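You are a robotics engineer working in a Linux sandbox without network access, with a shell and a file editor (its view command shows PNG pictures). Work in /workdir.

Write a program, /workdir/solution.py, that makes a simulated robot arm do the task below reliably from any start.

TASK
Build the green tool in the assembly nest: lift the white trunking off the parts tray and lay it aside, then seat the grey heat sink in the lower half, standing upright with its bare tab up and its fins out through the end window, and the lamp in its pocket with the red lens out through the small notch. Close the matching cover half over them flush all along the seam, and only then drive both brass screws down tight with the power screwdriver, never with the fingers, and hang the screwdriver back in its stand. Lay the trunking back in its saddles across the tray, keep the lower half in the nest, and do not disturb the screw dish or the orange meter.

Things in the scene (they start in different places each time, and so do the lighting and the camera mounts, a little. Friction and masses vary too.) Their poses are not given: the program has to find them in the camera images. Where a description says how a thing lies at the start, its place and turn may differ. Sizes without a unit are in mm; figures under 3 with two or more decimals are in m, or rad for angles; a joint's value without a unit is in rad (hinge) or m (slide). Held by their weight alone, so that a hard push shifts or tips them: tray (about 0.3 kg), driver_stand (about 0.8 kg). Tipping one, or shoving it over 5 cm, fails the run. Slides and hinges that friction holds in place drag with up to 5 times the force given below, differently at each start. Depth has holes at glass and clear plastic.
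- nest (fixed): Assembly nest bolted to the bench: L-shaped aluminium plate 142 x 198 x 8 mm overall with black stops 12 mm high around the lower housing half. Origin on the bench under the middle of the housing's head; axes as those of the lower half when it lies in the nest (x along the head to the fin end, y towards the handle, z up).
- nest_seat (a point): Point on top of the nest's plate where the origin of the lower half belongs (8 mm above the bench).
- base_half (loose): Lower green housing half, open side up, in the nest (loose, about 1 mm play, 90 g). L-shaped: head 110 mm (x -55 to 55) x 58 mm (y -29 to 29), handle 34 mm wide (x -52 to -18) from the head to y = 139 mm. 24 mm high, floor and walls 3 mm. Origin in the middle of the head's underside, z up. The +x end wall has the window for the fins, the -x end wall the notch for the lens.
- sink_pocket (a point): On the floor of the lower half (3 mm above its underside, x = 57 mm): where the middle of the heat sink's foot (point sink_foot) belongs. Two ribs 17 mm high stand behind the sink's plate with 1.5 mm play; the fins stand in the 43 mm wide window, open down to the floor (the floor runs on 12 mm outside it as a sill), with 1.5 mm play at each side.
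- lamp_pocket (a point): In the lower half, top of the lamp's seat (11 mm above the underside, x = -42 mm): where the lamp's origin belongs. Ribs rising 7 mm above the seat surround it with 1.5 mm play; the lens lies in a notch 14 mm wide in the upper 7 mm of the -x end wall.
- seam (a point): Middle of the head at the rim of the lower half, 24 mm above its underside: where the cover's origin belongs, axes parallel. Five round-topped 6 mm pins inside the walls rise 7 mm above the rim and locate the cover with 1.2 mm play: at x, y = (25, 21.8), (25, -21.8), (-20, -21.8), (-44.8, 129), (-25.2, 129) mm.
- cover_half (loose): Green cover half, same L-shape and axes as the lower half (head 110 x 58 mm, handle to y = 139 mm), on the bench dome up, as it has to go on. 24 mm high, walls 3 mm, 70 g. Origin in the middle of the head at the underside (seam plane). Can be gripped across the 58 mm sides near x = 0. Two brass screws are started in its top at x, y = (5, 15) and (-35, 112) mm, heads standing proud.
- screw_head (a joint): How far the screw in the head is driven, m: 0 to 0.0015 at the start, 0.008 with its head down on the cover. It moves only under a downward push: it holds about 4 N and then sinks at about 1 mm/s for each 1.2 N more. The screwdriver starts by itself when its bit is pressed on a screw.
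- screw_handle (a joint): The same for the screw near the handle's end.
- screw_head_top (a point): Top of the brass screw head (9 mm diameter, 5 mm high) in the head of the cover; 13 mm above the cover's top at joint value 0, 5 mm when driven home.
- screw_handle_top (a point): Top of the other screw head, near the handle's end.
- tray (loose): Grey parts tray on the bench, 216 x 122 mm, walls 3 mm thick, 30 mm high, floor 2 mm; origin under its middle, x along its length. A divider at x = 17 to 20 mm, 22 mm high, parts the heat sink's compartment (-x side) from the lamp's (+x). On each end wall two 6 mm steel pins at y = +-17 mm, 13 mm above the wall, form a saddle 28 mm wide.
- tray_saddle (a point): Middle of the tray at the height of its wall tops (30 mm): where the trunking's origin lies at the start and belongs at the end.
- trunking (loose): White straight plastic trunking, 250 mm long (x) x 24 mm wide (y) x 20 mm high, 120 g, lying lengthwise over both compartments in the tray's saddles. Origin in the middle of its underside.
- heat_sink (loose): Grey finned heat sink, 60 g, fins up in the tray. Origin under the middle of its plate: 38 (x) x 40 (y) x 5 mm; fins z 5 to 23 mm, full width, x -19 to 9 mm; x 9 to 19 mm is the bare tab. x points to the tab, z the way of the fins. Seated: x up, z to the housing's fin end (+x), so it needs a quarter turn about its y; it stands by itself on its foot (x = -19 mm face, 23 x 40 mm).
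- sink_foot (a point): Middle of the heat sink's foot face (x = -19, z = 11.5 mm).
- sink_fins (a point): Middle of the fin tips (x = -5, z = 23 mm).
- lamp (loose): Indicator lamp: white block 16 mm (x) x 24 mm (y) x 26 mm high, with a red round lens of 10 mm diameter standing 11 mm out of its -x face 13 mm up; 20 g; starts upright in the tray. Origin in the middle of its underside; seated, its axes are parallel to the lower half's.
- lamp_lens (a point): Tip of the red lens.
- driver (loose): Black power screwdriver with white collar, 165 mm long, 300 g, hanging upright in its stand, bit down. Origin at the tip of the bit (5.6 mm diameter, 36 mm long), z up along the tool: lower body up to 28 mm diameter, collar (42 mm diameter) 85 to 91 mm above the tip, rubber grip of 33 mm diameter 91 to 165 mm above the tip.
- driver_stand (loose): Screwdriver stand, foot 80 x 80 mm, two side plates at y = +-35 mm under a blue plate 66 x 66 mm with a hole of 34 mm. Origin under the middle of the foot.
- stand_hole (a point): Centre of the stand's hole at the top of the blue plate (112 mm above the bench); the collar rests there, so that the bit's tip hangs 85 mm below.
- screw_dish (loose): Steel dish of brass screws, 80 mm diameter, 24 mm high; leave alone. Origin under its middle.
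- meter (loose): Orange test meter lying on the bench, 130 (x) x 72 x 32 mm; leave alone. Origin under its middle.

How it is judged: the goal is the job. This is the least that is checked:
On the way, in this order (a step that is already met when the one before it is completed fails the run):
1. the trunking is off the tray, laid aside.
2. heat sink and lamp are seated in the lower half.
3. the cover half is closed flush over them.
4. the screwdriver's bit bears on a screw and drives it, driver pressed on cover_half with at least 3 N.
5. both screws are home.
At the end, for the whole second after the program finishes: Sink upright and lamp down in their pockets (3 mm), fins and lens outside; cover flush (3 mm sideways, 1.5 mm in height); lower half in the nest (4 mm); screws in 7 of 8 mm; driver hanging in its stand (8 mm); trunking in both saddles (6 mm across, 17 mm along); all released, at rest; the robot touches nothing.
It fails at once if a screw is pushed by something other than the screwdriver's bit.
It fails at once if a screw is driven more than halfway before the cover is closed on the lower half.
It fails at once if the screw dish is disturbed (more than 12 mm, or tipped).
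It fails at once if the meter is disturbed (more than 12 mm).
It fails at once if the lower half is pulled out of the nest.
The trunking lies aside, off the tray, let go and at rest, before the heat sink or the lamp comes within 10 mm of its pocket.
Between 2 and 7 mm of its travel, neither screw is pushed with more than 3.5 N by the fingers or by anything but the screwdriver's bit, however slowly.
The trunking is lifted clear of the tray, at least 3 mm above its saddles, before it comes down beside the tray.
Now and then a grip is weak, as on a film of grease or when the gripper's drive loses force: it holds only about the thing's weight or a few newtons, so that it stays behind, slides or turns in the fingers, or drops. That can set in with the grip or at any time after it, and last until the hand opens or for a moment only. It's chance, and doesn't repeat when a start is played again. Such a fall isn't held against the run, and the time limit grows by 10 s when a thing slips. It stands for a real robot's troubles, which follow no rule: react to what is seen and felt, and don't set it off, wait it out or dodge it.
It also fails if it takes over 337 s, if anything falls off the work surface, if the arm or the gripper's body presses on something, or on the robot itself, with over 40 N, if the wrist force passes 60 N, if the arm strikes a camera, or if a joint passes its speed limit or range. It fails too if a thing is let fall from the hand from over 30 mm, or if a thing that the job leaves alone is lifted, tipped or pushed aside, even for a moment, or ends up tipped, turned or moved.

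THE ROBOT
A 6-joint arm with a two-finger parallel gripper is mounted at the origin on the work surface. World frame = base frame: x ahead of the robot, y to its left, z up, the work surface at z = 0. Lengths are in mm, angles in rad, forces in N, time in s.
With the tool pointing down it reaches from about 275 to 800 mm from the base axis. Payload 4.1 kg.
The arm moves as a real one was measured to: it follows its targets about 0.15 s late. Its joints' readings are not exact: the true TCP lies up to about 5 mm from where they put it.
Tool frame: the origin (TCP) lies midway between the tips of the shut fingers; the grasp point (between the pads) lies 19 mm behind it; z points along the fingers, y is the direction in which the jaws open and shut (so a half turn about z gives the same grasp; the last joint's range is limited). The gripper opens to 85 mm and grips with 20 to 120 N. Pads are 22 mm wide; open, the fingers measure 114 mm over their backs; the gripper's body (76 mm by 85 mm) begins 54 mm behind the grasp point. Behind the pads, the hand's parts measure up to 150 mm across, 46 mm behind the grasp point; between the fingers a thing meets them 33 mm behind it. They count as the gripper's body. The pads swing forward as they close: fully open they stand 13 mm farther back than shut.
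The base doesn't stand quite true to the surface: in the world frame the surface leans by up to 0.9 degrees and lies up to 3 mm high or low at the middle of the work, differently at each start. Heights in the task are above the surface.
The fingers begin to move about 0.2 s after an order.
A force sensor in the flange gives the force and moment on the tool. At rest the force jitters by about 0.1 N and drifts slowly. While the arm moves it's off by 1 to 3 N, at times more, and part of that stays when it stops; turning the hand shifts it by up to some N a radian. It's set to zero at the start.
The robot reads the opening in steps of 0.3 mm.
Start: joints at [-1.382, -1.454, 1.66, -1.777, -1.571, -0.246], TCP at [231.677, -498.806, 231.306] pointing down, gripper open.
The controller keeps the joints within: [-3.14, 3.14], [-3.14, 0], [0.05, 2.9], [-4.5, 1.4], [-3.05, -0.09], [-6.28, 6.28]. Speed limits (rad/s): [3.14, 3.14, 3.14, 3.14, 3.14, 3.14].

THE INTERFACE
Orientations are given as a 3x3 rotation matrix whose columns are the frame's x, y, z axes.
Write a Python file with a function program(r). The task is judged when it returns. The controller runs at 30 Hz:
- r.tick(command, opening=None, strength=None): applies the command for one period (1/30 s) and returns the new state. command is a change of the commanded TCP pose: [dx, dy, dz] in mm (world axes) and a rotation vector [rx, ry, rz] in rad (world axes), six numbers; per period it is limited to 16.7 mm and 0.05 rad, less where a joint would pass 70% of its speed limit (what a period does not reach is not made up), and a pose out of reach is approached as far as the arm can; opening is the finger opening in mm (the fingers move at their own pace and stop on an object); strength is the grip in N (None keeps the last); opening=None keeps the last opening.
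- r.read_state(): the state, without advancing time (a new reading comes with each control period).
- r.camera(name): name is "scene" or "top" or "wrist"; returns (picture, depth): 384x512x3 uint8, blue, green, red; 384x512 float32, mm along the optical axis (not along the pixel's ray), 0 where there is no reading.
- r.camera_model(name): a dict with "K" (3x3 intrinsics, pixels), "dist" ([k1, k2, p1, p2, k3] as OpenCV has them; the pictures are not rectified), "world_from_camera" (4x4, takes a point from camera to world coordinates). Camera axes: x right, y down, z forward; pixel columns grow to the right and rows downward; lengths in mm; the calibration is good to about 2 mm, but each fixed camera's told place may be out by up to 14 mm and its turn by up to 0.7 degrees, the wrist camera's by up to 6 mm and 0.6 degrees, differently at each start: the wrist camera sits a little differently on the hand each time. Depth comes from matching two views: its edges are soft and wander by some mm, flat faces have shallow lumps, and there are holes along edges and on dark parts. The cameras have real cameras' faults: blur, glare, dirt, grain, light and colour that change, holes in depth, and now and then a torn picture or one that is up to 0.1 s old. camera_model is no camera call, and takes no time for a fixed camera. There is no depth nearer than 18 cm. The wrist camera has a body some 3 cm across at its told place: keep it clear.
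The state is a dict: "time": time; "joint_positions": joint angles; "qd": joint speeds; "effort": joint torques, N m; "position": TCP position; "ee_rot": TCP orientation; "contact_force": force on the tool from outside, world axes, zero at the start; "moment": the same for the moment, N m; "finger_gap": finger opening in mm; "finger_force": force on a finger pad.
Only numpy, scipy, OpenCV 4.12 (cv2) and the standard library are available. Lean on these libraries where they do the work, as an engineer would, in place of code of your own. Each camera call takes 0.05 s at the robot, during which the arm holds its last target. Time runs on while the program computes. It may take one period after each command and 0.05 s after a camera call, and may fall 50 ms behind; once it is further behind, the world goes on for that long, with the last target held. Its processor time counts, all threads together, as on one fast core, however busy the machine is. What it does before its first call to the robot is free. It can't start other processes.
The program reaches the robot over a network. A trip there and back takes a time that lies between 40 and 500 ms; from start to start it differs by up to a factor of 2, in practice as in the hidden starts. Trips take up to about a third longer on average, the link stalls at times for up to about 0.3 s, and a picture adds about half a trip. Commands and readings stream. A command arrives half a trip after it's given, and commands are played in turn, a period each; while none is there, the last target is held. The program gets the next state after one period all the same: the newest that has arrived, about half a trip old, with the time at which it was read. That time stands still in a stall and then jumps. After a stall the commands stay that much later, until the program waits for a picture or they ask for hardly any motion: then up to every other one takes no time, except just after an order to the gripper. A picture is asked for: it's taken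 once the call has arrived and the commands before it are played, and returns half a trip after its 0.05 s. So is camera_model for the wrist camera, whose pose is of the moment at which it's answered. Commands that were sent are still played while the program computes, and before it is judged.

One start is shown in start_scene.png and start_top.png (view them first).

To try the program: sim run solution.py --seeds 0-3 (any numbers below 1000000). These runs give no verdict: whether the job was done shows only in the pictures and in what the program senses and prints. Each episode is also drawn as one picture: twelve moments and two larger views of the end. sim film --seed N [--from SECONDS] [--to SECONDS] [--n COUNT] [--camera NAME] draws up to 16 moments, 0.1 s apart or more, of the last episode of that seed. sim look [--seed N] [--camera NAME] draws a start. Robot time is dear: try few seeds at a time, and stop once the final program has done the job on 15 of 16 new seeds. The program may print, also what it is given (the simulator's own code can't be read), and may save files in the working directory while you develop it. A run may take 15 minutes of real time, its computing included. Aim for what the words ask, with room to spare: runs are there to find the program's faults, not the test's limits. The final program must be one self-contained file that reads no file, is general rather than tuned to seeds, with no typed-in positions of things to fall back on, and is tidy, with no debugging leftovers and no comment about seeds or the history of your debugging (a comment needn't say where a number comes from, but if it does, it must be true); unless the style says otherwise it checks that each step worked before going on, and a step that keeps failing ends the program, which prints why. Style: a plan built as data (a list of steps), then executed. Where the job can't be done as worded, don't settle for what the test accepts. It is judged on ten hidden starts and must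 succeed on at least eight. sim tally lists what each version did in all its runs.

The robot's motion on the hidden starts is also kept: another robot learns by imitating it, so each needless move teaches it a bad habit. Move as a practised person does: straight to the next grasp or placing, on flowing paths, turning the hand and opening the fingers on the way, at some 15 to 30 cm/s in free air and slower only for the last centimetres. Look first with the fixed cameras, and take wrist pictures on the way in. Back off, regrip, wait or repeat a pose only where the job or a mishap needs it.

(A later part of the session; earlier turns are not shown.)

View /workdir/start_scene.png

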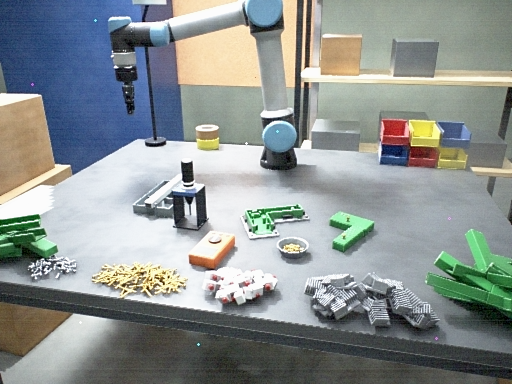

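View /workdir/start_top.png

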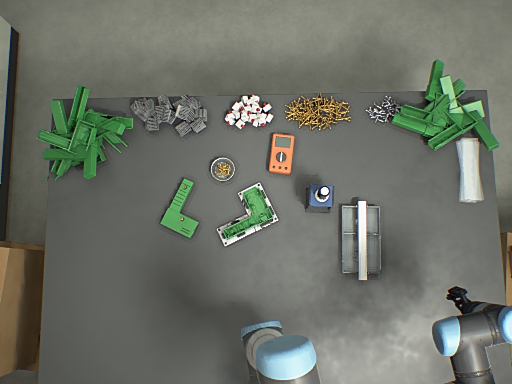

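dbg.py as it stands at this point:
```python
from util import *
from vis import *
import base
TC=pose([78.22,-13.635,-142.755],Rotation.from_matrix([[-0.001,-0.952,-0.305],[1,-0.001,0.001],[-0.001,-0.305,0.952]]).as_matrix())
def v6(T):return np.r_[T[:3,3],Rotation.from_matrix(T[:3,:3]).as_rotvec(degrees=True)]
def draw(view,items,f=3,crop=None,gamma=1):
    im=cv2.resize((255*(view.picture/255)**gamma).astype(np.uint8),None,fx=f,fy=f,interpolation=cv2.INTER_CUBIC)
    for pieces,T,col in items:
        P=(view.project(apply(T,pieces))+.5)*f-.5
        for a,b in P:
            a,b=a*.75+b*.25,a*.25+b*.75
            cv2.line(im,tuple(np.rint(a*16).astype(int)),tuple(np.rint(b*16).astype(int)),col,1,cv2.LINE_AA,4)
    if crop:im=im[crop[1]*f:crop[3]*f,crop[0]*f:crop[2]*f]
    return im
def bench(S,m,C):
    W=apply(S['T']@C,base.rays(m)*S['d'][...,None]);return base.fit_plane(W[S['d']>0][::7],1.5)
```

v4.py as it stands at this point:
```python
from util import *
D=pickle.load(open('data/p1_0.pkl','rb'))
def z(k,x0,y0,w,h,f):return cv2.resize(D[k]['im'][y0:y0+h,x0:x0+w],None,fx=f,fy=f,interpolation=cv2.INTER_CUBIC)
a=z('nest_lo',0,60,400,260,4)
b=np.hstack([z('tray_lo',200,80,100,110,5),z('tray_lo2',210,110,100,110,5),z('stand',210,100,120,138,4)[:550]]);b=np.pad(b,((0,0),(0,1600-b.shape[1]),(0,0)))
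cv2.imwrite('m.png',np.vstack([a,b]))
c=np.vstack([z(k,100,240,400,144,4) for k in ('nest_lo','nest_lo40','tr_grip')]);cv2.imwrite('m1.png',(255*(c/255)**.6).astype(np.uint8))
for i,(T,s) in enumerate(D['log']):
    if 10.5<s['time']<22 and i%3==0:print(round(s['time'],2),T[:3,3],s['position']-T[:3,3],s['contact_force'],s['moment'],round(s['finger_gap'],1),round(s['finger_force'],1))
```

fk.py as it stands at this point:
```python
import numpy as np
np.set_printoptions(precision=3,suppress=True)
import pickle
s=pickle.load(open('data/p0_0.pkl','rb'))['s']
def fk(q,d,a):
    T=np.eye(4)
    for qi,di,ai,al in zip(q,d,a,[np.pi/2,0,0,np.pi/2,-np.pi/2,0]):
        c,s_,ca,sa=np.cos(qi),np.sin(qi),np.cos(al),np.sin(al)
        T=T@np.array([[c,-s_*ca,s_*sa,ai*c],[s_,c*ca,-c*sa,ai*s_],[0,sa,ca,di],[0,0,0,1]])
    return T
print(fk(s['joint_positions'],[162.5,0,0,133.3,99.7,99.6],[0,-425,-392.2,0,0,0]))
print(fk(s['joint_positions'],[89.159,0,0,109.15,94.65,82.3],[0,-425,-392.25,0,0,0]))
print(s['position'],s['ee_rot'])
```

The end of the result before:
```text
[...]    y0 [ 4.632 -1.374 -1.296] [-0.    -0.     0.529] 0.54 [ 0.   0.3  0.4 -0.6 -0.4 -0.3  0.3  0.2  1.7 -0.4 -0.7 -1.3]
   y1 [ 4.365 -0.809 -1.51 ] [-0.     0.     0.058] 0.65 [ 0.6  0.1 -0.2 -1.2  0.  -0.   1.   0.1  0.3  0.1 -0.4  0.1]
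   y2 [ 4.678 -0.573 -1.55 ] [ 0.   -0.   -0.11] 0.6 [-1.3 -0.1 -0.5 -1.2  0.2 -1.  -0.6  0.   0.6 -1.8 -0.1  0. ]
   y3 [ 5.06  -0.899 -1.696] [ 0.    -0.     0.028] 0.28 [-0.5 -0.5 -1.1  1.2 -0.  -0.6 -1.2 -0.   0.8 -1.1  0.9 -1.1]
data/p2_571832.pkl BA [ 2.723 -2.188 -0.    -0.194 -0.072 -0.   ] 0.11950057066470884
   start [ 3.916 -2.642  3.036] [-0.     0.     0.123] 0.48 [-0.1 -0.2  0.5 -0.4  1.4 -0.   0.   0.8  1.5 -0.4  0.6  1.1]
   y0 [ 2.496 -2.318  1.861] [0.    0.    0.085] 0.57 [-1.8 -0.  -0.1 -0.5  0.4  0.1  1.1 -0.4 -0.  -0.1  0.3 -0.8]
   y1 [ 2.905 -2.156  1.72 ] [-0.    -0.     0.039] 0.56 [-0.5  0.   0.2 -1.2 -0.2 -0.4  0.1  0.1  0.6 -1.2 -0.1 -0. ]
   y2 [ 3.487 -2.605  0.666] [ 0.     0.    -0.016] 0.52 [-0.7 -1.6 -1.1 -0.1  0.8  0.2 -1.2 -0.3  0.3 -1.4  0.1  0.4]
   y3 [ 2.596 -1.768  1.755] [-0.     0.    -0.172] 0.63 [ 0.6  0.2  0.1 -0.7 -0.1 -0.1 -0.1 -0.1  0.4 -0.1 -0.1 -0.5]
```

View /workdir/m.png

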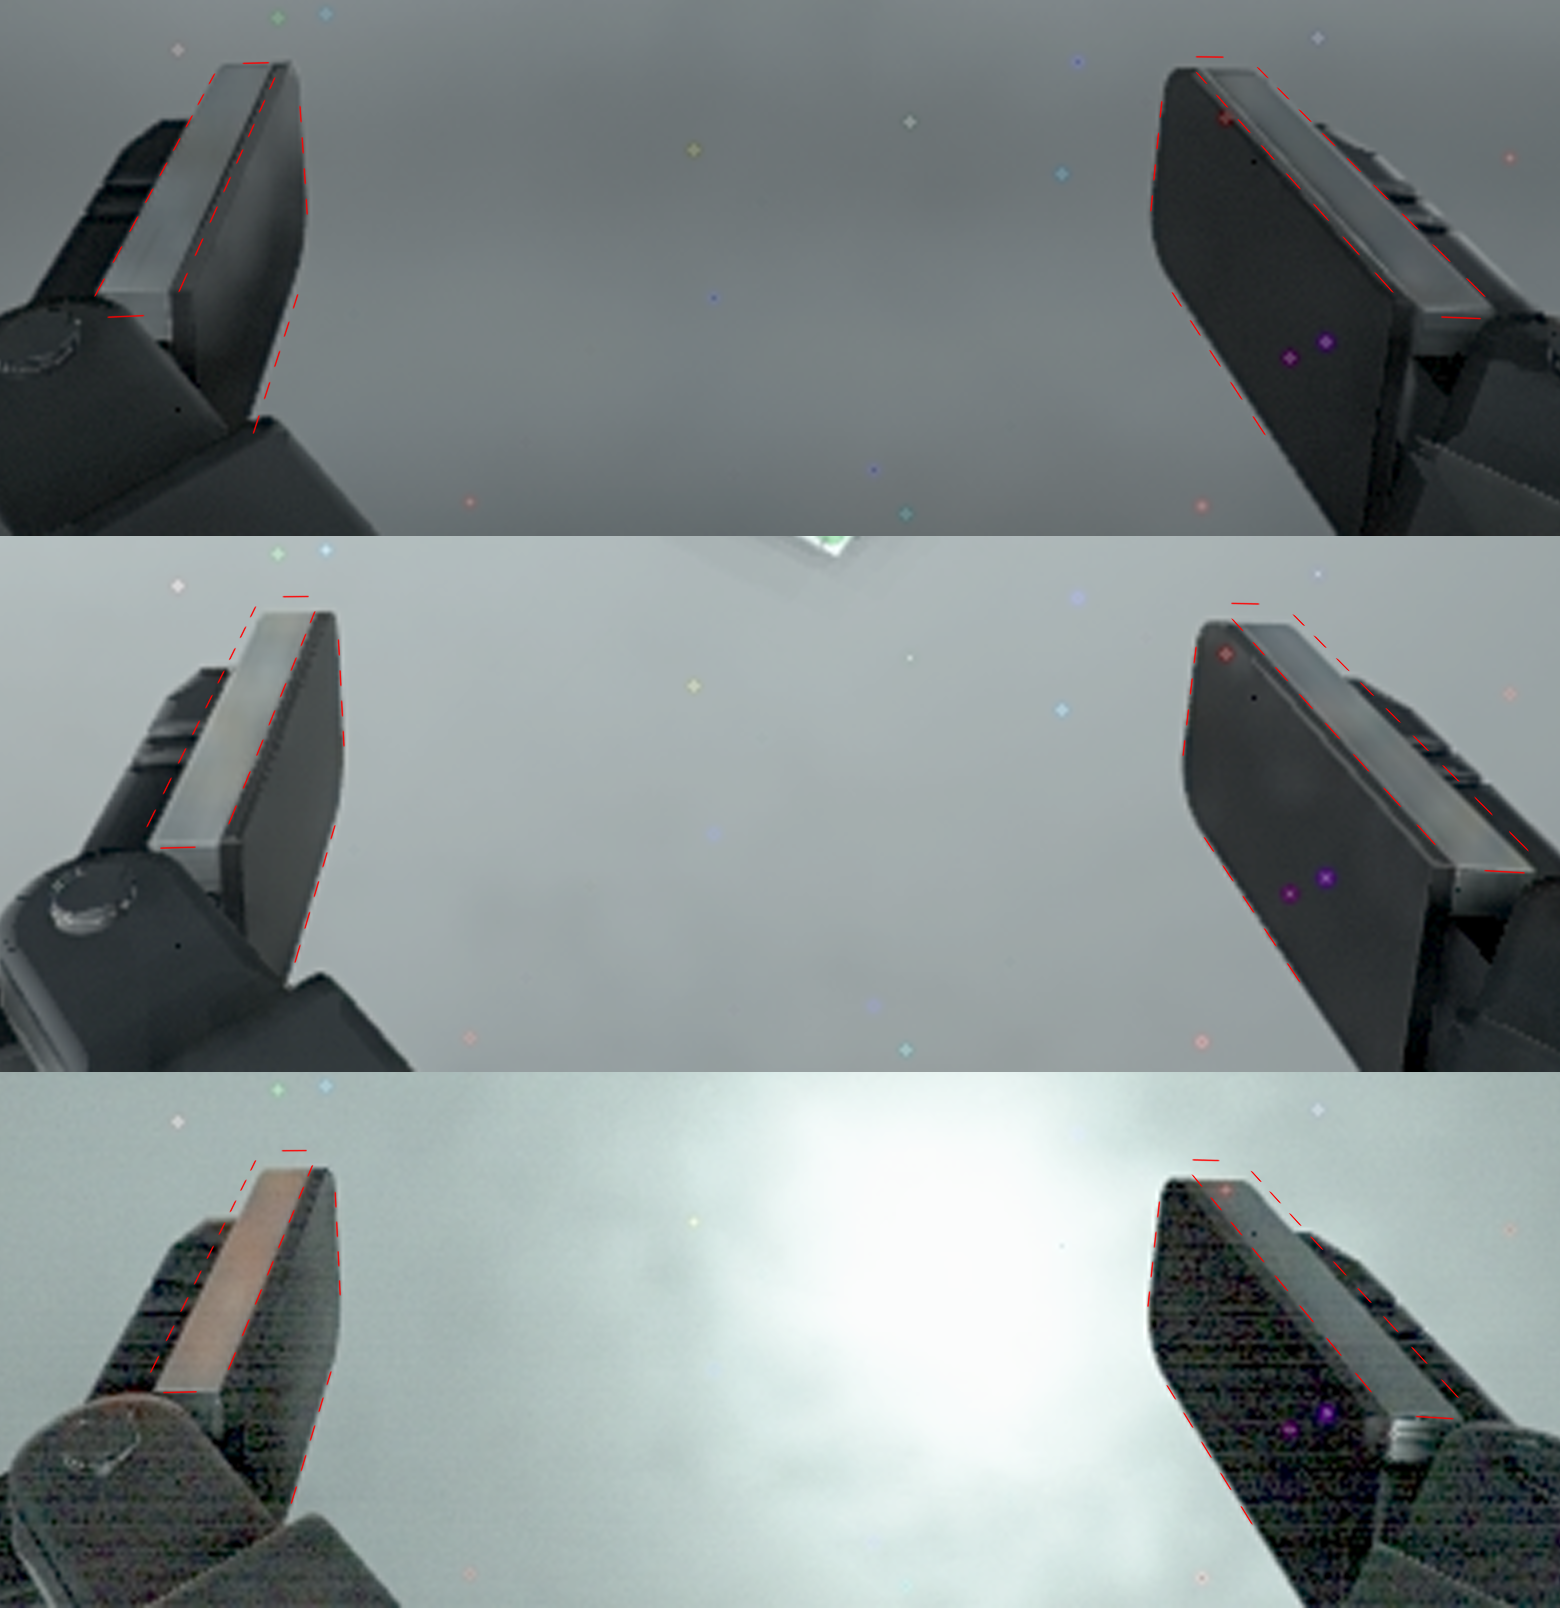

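```bash
cd /workdir; cat > v7.py <<'E'
from dbg import *
from scipy.optimize import least_squares
G=pickle.load(open('data/gt.pkl','rb'))
def pads(p,gap=85.3):
    g,tip=gap/2,-tip_setback(gap);e=[]
    a,c,d,ee,f,sl=p
    for s in(-1,1):
        e+=[((a, s * (g + 1.5), tip), (a, s * (g + 6), tip)),
                  ((6, s * g, tip), (-6, s * g, tip)),
                  ((-c, s * g, tip - 6), (-c-sl, s * g, tip - 24)),
                  ((a, s * (g + d), tip - 2), (a, s * (g + d), tip - 34)),
                  ((a, s * (g + ee), tip - 2), (a, s * (g + ee), tip - 34)),
                  ((a, s * (g + 2), tip - f), (a, s * (g + 7), tip - f))]
    return Shape([],e,4)
def C(x):return twist(np.r_[0,0,0,x[3:6]])@pose(turn=TC[:3,:3])+np.pad((TC[:3,3]+x[:3])[:,None],((0,1),(3,0)))
p=np.array([9.5,11,7.5,1.8,39,0]);zs=np.array([3.9,3.4,-1.5,1.8]);rs=np.zeros(4)
Vs=[]
for j,(fn,x) in enumerate(G):
    D=pickle.load(open(fn,'rb'))
    for k in ['start','y0','y1','y2','y3']:Vs.append((j,View(D[k]['im'],D[k]['d'],D['m'],np.eye(4))))
def cam(j,z,r):x=G[j][1].copy();x[2]=z;return twist([0,0,0,0,0,r])@C(x)
for it in range(5):
    H=pads(p);obs=[]
    for j,v in Vs:
        v.camera=cam(j,zs[j],rs[j]);miss,st,nr=v.peaks(H.pieces,np.eye(4),3)
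        obs.append((v.project(H.pieces.mean(1))+nr*miss[:,None],nr,np.sqrt(st)))
    def res(x):
        mid=pads(x[:6]).pieces.mean(1);r=[]
        for (j,v),(px,nr,w) in zip(Vs,obs):
            v.camera=cam(j,x[6+j],x[10+j]);r.append(((v.project(mid)-px)*nr).sum(1)*w)
        return np.concatenate(r)
    s=least_squares(res,np.r_[p,zs,rs],loss='cauchy',f_scale=.4);p,zs,rs=s.x[:6],s.x[6:10],s.x[10:];print(s.x,np.median(abs(s.fun)))
R=s.fun.reshape(20,-1);print(np.array([[np.median(R[5*j:5*j+5,H.ids==i]) for i in range(12)] for j in range(4)]))
out=[]
for j in range(4):
    v=Vs[5*j+2][1];v.camera=cam(j,zs[j],rs[j]);out.append(draw(v,[(H.pieces,np.eye(4),(0,0,255))],4,(110,250,500,384),.6))
cv2.imwrite('m.png',np.vstack(out[:2]))
for j,v in Vs:
    x=G[j][1];v.camera=C(np.r_[0,0,0,x[3:]])
    T,q,info=fit(v,H,np.eye(4),{0:7,1:7,2:7},[5,5,5,.001,.001,.5]);c=inv(T)@v.camera
    print(j,c[:3,3]-cam(j,zs[j],rs[j])[:3,3],v6(T)[5]+rs[j],round(q,2))
E
python3 v7.py
```

View /workdir/m.png

```text
Traceback (most recent call last):
  File "/workdir/v7.py", line 32, in <module>
    s=least_squares(res,np.r_[p,zs,rs],loss='cauchy',f_scale=.4);p,zs,rs=s.x[:6],s.x[6:10],s.x[10:];print(s.x,np.median(abs(s.fun)))
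  File "/workdir/v7.py", line 30, in res
    v.camera=cam(j,x[6+j],x[10+j]);r.append(((v.project(mid)-px)*nr).sum(1)*w)
                                              ~~~~~~~~~~~~~~^~~
ValueError: operands could not be broadcast together with shapes (52,2) (50,2)
```

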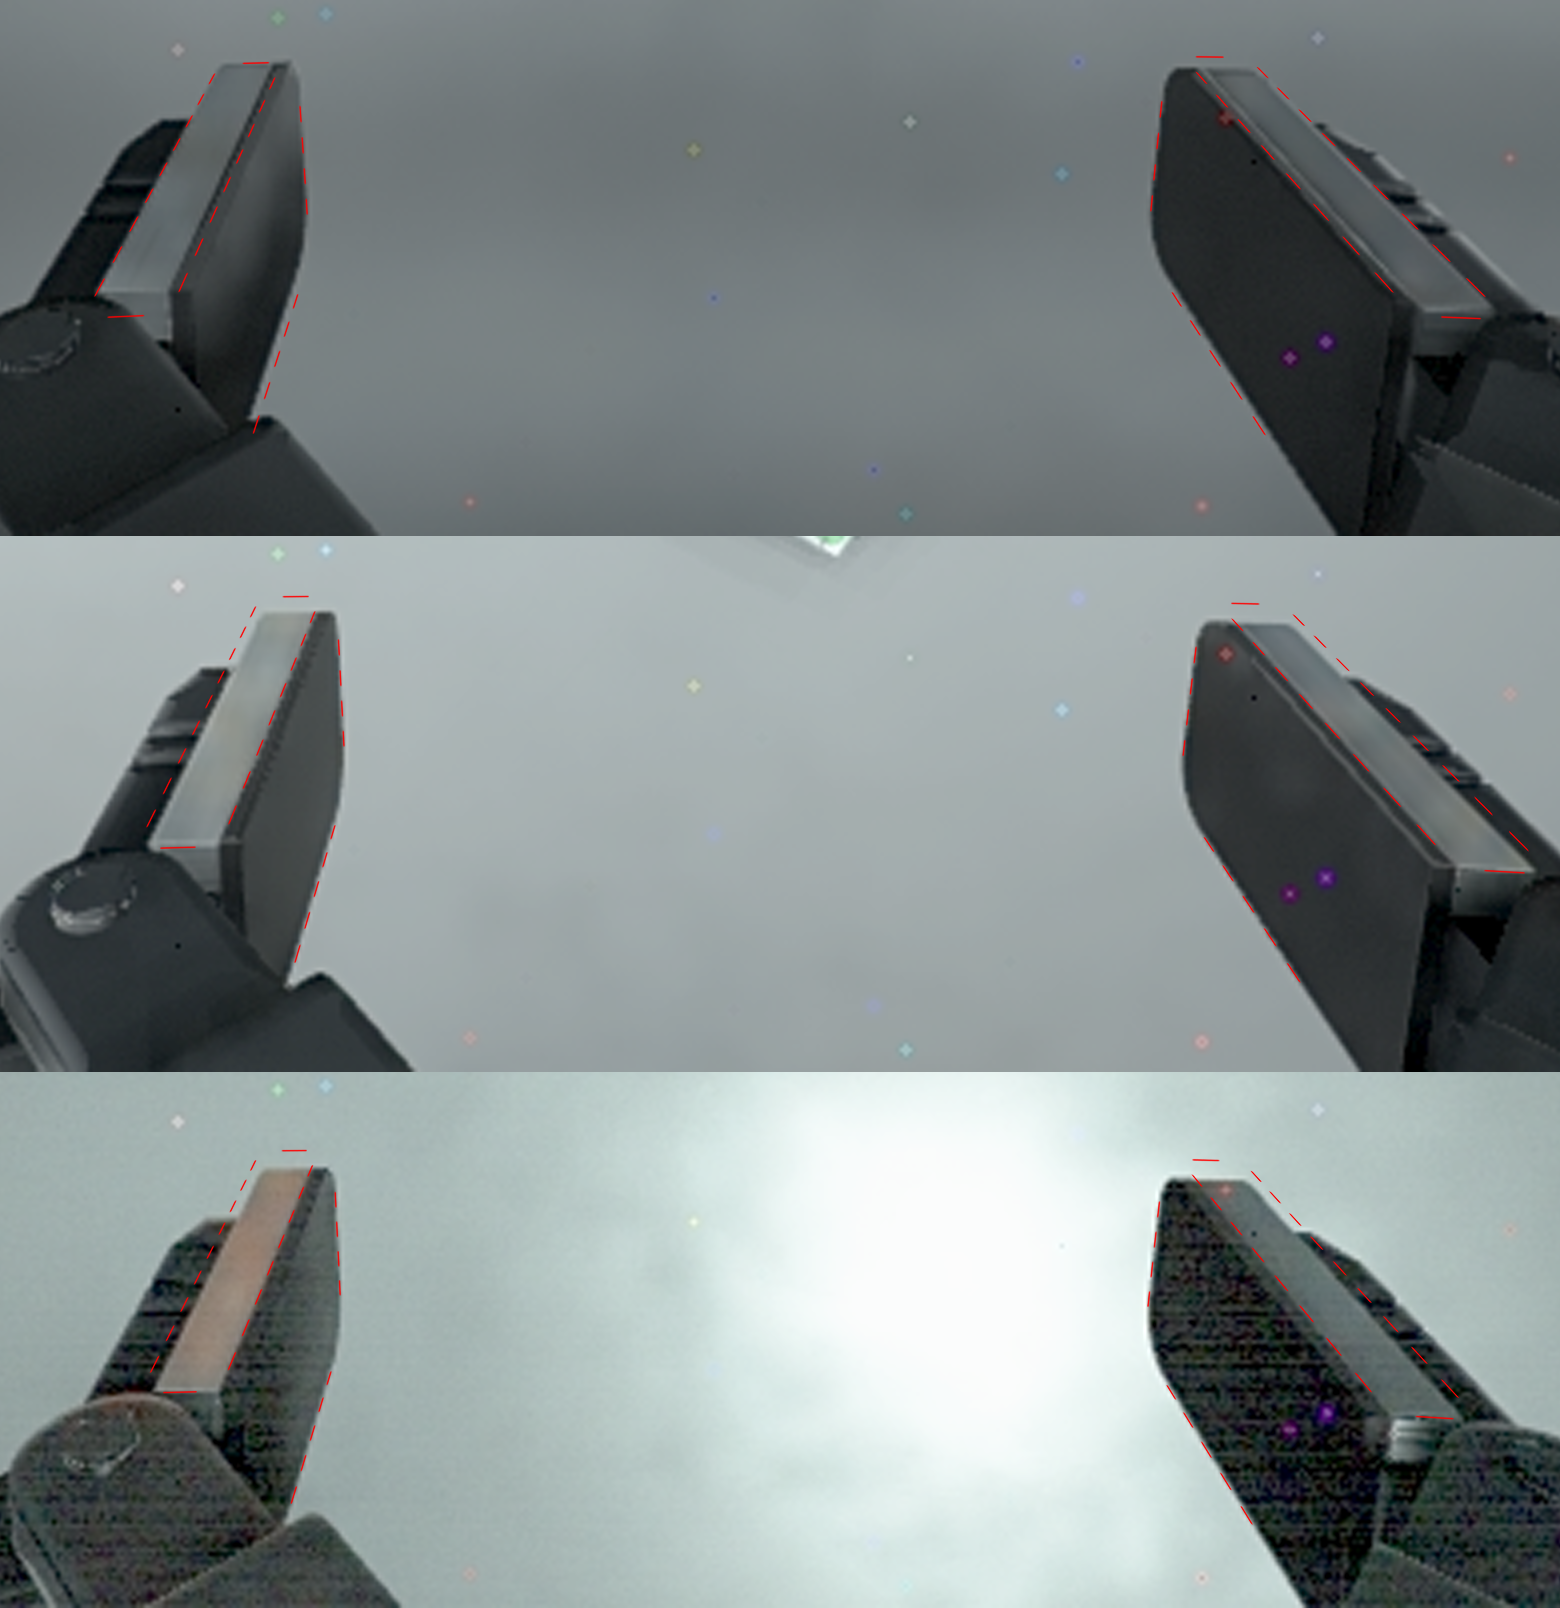

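```bash
cd /workdir; python3 - <<'E'
s=open('v7.py').read()
s=s.replace("tip - 24)","tip - 25)").replace("a,c,d,ee,f,sl=p","a,c,d,ee,f,tz=p;sl=0").replace("(a, s * (g + 1.5), tip), (a, s * (g + 6), tip)","(a, s * (g + 1.5), tip-tz), (a, s * (g + 6), tip-tz)").replace("[9.5,11,7.5,1.8,39,0]","[10.3,11,7.3,1.8,38.5,1.8]")
open('v7.py','w').write(s)
E
python3 v7.py
```

```text
[10.854 10.654  6.781  1.641 38.981  3.293  4.148  3.551 -1.37   1.769 -0.222 -0.053 -0.07  -0.126] 0.17618900789217196
[10.87  10.647  6.763  1.635 38.906  3.313  4.166  3.568 -1.36   1.741 -0.233 -0.054 -0.072 -0.154] 0.16905494832492546
[10.874 10.645  6.76   1.633 38.86   3.317  4.157  3.576 -1.37   1.762 -0.239 -0.054 -0.069 -0.161] 0.16817220828618454
[10.875 10.645  6.759  1.632 38.846  3.319  4.154  3.574 -1.369  1.769 -0.238 -0.057 -0.069 -0.162] 0.16712857312447085
[10.876 10.645  6.758  1.631 38.841  3.321  4.153  3.574 -1.369  1.771 -0.24  -0.057 -0.069 -0.163] 0.16617569740618415
[[-0.091  0.058 -0.13  -0.075 -0.221  0.352  0.055  0.053  0.153 -0.085  0.462  0.214]
 [ 0.204 -0.007  0.021 -0.012  0.196 -0.045  0.249  0.088  0.073 -0.101 -0.013  0.03 ]
 [ 0.15   0.088  0.095 -0.008  0.065 -0.085  0.033 -0.003 -0.045 -0.069  0.037 -0.174]
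 [ 0.016  0.225  0.013  0.062  0.074  0.5    0.107  0.02   0.017 -0.005 -0.135 -0.023]]
0 [ 0.228  0.162 -0.131] -0.08946611882930941 0.71
0 [ 0.188  0.006 -0.127] 0.013007167421735244 0.74
0 [0.173 0.344 0.02 ] -0.17361765157617698 0.85
0 [-0.044 -0.097 -0.06 ] 0.049820777887560785 0.86
0 [ 0.138 -0.01  -0.018] -0.05497049914260832 0.86
1 [-0.063  0.266 -0.13 ] -0.16518290019009463 0.83
1 [-0.001  0.171  0.048] -0.09771882319323 0.93
1 [-0.046 -0.237 -0.027] 0.11305624571775369 0.93
1 [ 0.129 -0.024 -0.168] 0.02510334214186761 0.79
1 [0.043 0.037 0.046] 0.00589381604403149 0.93
2 [-0.033 -0.042  0.004] 0.02223483499143271 0.93
2 [0.005 0.34  0.197] -0.16891383588192926 0.83
2 [-0.017 -0.007  0.045] 0.010870977432651793 0.93
2 [ 0.032 -0.075 -0.097] 0.025721845054267112 0.92
2 [-0.064 -0.033  0.09 ] 0.02971697545496786 0.85
3 [-0.137 -0.005  0.205] -0.00045011168356828835 0.79
3 [0.009 0.08  0.033] -0.049299700084828535 0.74
3 [0.236 0.505 0.203] -0.26720422306092323 0.76
3 [0.106 0.272 0.093] -0.13579148349377274 0.81
3 [0.059 0.631 0.021] -0.3394427435590498 0.82
```

```bash
cd /workdir; cat > solution.py <<'E'
"""Assemble the green tool: clear the tray, seat heat sink and lamp, close the cover, drive the screws, tidy up.

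The top camera gives the layout. Each part is then measured with the wrist camera on the way in, by matching its
known shape to the depth and to the edges in the picture. Lengths are in mm; poses are 4x4 matrices.
"""
from dataclasses import dataclass

import cv2
import numpy as np
from numpy.linalg import inv, norm
from scipy.spatial.transform import Rotation

cv2.setNumThreads(1)
X, Y, Z = np.eye(3)


class Mishap(Exception):
    """A step did not have the effect it should have had."""


# ---------------------------------------------------------------------------------------------------- geometry

def pose(position=(0, 0, 0), turn=(0, 0, 0)):
    """A pose from a position and a rotation matrix or rotation vector."""
    T = np.eye(4)
    T[:3, 3] = position
    T[:3, :3] = turn if np.ndim(turn) == 2 else Rotation.from_rotvec(turn).as_matrix()
    return T


def twist(vector):
    """A pose from six numbers: a shift in mm and a rotation vector in degrees."""
    return pose(vector[:3], np.radians(vector[3:]))


def untwist(T):
    return np.r_[T[:3, 3], Rotation.from_matrix(T[:3, :3]).as_rotvec(degrees=True)]


def apply(T, points):
    return np.asarray(points, float) @ T[:3, :3].T + T[:3, 3]


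def unit(vector):
    return np.asarray(vector, float) / norm(vector)


def heading(T):
    return np.arctan2(T[1, 0], T[0, 0])


def wrap(angle):
    return (angle + np.pi) % (2 * np.pi) - np.pi


def raised(T, height):
    return pose(height * Z) @ T


def backed_off(T, distance):
    return T @ pose(-distance * Z)


def tool_pose(tcp, approach=-Z, jaws=-Y):
    return pose(tcp, np.column_stack([np.cross(jaws, unit(approach)), jaws, unit(approach)]))


HALF_TURN = pose(turn=np.pi * Z)
DOWN = tool_pose((0, 0, 0))


class Plane:
    """The bench as z = a x + b y + c."""

    def __init__(self, coefficients=(0, 0, 0)):
        self.coefficients = np.array(coefficients, float)
        self.normal = unit(np.r_[-self.coefficients[:2], 1])

    @classmethod
    def through(cls, points, tolerances):
        terms = np.c_[points[:, :2], np.ones(len(points))]
        fitted = np.array([0, 0, np.median(points[:, 2])])
        for tolerance in tolerances:
            near = abs(points[:, 2] - terms @ fitted) < tolerance
            fitted = np.linalg.lstsq(terms[near], points[near, 2], rcond=None)[0]
        return cls(fitted)

    def height(self, points):
        return points[..., 2] - points[..., :2] @ self.coefficients[:2] - self.coefficients[2]

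    def frame(self, xy, yaw=0.0, height=0.0):
        """The pose of something that lies flat at the given height above the bench."""
        lean = pose((xy[0], xy[1], self.coefficients @ (xy[0], xy[1], 1) + height), np.cross(Z, self.normal))
        return lean @ pose(turn=yaw * Z)


# ------------------------------------------------------------------------------------------------------ shapes

def line(z, *corners):
    points = [(x, y, z) for x, y in corners]
    return list(zip(points, points[1:]))


def rectangle(x0, x1, y0, y1, z):
    return line(z, (x0, y0), (x1, y0), (x1, y1), (x0, y1), (x0, y0))


def box_edges(x0, x1, y0, y1, z0, z1):
    uprights = [((x, y, z0), (x, y, z1)) for x in (x0, x1) for y in (y0, y1)]
    return rectangle(x0, x1, y0, y1, z0) + rectangle(x0, x1, y0, y1, z1) + uprights


def circle(x, y, z, radius, sides=16):
    angles = np.linspace(0, 2 * np.pi, sides + 1)
    return line(z, *zip(x + radius * np.cos(angles), y + radius * np.sin(angles)))


def cylinder(radius, z0, z1):
    """Three boxes inscribed in an upright cylinder."""
    return [(-a * radius, a * radius, -b * radius, b * radius, z0, z1) for a, b in ((.9, .4), (.7, .7), (.4, .9))]


class Shape:
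    """Boxes (x0, x1, y0, y1, z0, z1) for the bulk, and the edges seen in pictures, cut into short pieces."""

    def __init__(self, boxes, edges=(), piece=8.0, solid=None):
        self.boxes = np.array(boxes, float).reshape(-1, 3, 2)
        self.solid = self.boxes if solid is None else np.array(solid, float).reshape(-1, 3, 2)
        cuts = [np.linspace(a, b, 1 + max(1, round(norm(np.subtract(a, b)) / piece))) for a, b in edges]
        self.pieces = np.array([pair for cut in cuts for pair in zip(cut, cut[1:])])
        self.corners = np.array([(x, y, z) for xs, ys, zs in self.solid for x in xs for y in ys for z in zs])

    def hides(self, eye, points):
        """Which points have one of the boxes between them and the eye."""
        with np.errstate(divide="ignore", invalid="ignore"):
            t = (self.boxes - eye[:, None])[None] / (points - eye)[:, None, :, None]
        enter, leave = t.min(3).max(2), t.max(3).min(2)
        return ((enter < leave - 1e-4) & (enter > 0) & (enter < 0.997)).any(1)


def outside(boxes, xy):
    """How far points lie outside the footprint of some boxes (negative inside)."""
    xy = xy[..., None, :]
    return np.maximum(boxes[:, :2, 0] - xy, xy - boxes[:, :2, 1]).max(-1).min(-1)


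def tip_setback(gap):
    """How far the fingertips stand behind the TCP: the pads swing on links 57.5 mm long."""
    return 57.2 - np.sqrt(57.5 ** 2 - (gap / 2 - 5.7) ** 2)


def hand_shape(gap):
    """What the hand hides from the wrist camera, with a little to spare."""
    half, tip = gap / 2, -tip_setback(gap)
    boxes = [(-40, 40, -45, 45, -125, -73), (-20, 20, -30, 30, -75, -62)]
    for x, y0, y1, z0, z1 in ((12, half - 0.7, half + 8.5, -40, 0.5), (9, half + 7, half + 17, -42, -5),
                              (16, half - 2, half + 42, -58, -37), (21, half / 2, half + 48, -80, -51)):
        boxes += [(-x, x, y0, y1, tip + z0, tip + z1), (-x, x, -y1, -y0, tip + z0, tip + z1)]
    return Shape(boxes)


def pad_outline(gap):
    """The edges of the open finger pads as the wrist camera sees them, in the tool frame."""
    half, tip = gap / 2, -tip_setback(gap)
    edges = [((10.88, half + y, tip - 3.32), (10.88, half + y + 1.6, tip - 3.32)) for y in (1, 2.6, 4.2)]
    edges += [((6, half, tip), (-6, half, tip)),
              ((-10.65, half, tip - 6), (-10.65, half, tip - 25)),
              ((10.88, half + 6.76, tip - 4), (10.88, half + 6.76, tip - 34)),
              ((10.88, half + 1.63, tip - 4), (10.88, half + 1.63, tip - 34))]
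    return Shape([], np.concatenate([edges, np.multiply(edges, (1, -1, 1))]), 4)


def heat_sink_shape():
    plate = (-19, 19, -20, 20, 0, 5)
    fins = [(-19, 9, y - 1, y + 1, 5, 23) for y in np.linspace(-19, 19, 9)]
    edges = box_edges(*plate) + [edge for fin in fins for edge in box_edges(*fin)[4:]]
    return Shape([plate] + fins, edges, 10, solid=[plate, (-19, 9, -20, 20, 5, 23)])


HEAD, HANDLE = (-55, 55, -29, 29, 0, 24), (-52, -18, 29, 139, 0, 24)
COVER_TOP, SCREW_PROUD, SCREW_HOME = 24, 13, 5
SCREWS = {"head": (5, 15), "handle": (-35, 112)}
STAND_TOP, DRIVER_HANGS, DRIVER_LENGTH = 112, 85, 165

BASE_SHAPE = Shape(
    [(-55, 55, -29, -26, 0, 24), (-21, 55, 26, 29, 0, 24), (-55, -52, -29, -7, 0, 24), (-55, -52, 7, 29, 0, 24),
     (52, 55, -29, -21.5, 0, 24), (52, 55, 21.5, 29, 0, 24), (-52, -49, 29, 139, 0, 24),
     (-21, -18, 29, 139, 0, 24), (-52, -18, 136, 139, 0, 24)],
    line(24, (-52, -7), (-55, -7), (-55, -29), (55, -29), (55, -21.5), (52, -21.5), (52, -26), (-52, -26), (-52, -7))
    + line(24, (-52, 29), (-52, 139), (-18, 139), (-18, 29), (55, 29), (55, 21.5), (52, 21.5), (52, 26), (-21, 26),
           (-21, 136), (-49, 136), (-49, 29))
    + line(24, (-52, 26), (-52, 7), (-55, 7), (-55, 29))
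    + line(3, (55, -21.5), (67, -21.5), (67, 21.5), (55, 21.5)))
COVER_OUTLINE = (-52, 29), (-55, 29), (-55, -29), (55, -29), (55, 29), (-18, 29), (-18, 139), (-52, 139), (-52, 29)
COVER_SHAPE = Shape([HEAD, HANDLE], line(COVER_TOP, *COVER_OUTLINE))
TRAY_SHAPE = Shape(
    [(-108, 108, -61, -58, 0, 30), (-108, 108, 58, 61, 0, 30), (-108, -105, -61, 61, 0, 30),
     (105, 108, -61, 61, 0, 30)],
    rectangle(-108, 108, -61, 61, 30) + rectangle(-105, 105, -58, 58, 30), 12)
TRUNKING_SHAPE = Shape([(-125, 125, -12, 12, 0, 20)], box_edges(-125, 125, -12, 12, 0, 20), 10)
LAMP_SHAPE = Shape([(-8, 8, -12, 12, 0, 26), (-18, -8, -4.5, 4.5, 9, 17)],
                   box_edges(-8, 8, -12, 12, 0, 26) + rectangle(-6, 6, -6, 6, 26), 5)
STAND_SHAPE = Shape([(-33, 33, -33, 33, 106, STAND_TOP)], rectangle(-33, 33, -33, 33, STAND_TOP))
DRIVER_SHAPE = Shape(
    cylinder(16.5, 91, DRIVER_LENGTH) + cylinder(21, 85, 91) + cylinder(14, 50, 85) + cylinder(2.8, 0, 50),
    circle(0, 0, DRIVER_LENGTH, 11.6) + circle(0, 0, DRIVER_LENGTH, 16.3) + circle(0, 0, 91, 20.8, 24),
    solid=[(-15, 15, -15, 15, 0, DRIVER_LENGTH)])
NEST_FOOTPRINT = np.array([(-67, 75, -41, 41, 0, 8), (-67, -2, 29, 157, 0, 8)], float).reshape(-1, 3, 2)
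TRAY_FOOTPRINT = np.array([[(-108, 108), (-61, 61), (0, 30)]], float)


# -------------------------------------------------------------------------------------------- parts and places

@dataclass(frozen=True, eq=False)
class Part:
    name: str
    shape: Shape
    support: float = 0.0            # height of its origin above the bench at the start
    grasps: tuple = ()              # tool poses in the part's frame that suit its place, the best first
    width: float = 0.0              # between the pads
    opening: float = 0.0            # of the fingers on the way in
    strength: float = 50.0
    standoff: float = 60.0          # from the wrist picture to the grasp
    lift: float = 60.0              # clears whatever it is taken from
    rolls: tuple = ()               # (side that is up after a fall, side to turn up next)


@dataclass(frozen=True, eq=False)
class Seat:
    host: Part
    place: np.ndarray               # the part's pose in the host's frame
    engages: float                  # how far above its place the part first meets its guides
    hover: float                    # how far above its place the wrist picture is taken
    tolerance: tuple                # along x, y and z, and in degrees
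    force: float = 5.0


def either_way(grasp):
    return grasp, grasp @ HALF_TURN


SINK_LEAN = np.radians(42)          # the hand leans this far when it takes the sink, and the other way to seat it
BASE = Part("lower half", BASE_SHAPE, support=8)
TRAY = Part("tray", TRAY_SHAPE)
STAND = Part("stand", STAND_SHAPE)
TRUNKING = Part("trunking", TRUNKING_SHAPE, 30, either_way(tool_pose((0, 0, 4))), 24, 48, 60, standoff=135, lift=45)
SINK = Part("heat sink", heat_sink_shape(), 2,
            (tool_pose((0.7, 0, 14.1), (-np.sin(SINK_LEAN), 0, -np.cos(SINK_LEAN))),), 40, 56, 60, lift=65,
            rolls=((Z, Z), (X, X), (-Z, X), (Y, X), (-Y, X)))
LAMP = Part("lamp", LAMP_SHAPE, 2, either_way(tool_pose((0, 0, 15.5))), 24, 38, 40,
            rolls=((Z, Z), (-X, Z), (-Z, -X), (Y, -X), (-Y, -X)))
COVER = Part("cover", COVER_SHAPE, 0, either_way(tool_pose((-1, 0, 1))), 58, 82, 70, standoff=100, lift=75)
DRIVER = Part("screwdriver", DRIVER_SHAPE, STAND_TOP - DRIVER_HANGS, (tool_pose((0, 0, 128)),), 33, 60, 100,
              standoff=90, lift=DRIVER_HANGS + 22)

SINK_POCKET = Seat(BASE, pose((45.5, 0, 22), np.column_stack([Z, -Y, X])), 21, 45, (2.5, 2.5, 2, 5))
LAMP_POCKET = Seat(BASE, pose((-42, 0, 11)), 7, 40, (2.5, 2.5, 2, 9))
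SEAM = Seat(BASE, pose((0, 0, 24)), 8, 40, (2.5, 2.5, 1.3, 1.5), force=9)
HOLE = Seat(STAND, pose((0, 0, STAND_TOP - DRIVER_HANGS)), 55, DRIVER_HANGS + 20, (5, 5, 3, 4), force=7)
SADDLES = Seat(TRAY, pose((0, 0, 30)), 13, 45, (10, 4, 2.5, 2.5))


# ------------------------------------------------------------------------------------------------------ vision

class Lens:
    def __init__(self, model):
        self.K, self.dist = model["K"], model["dist"]
        pixels = np.dstack(np.meshgrid(np.arange(512), np.arange(384))).astype(np.float32)
        flat = cv2.undistortPoints(pixels.reshape(-1, 1, 2), self.K, self.dist).reshape(pixels.shape)
        self.rays = np.dstack([flat, np.ones(flat.shape[:2])])

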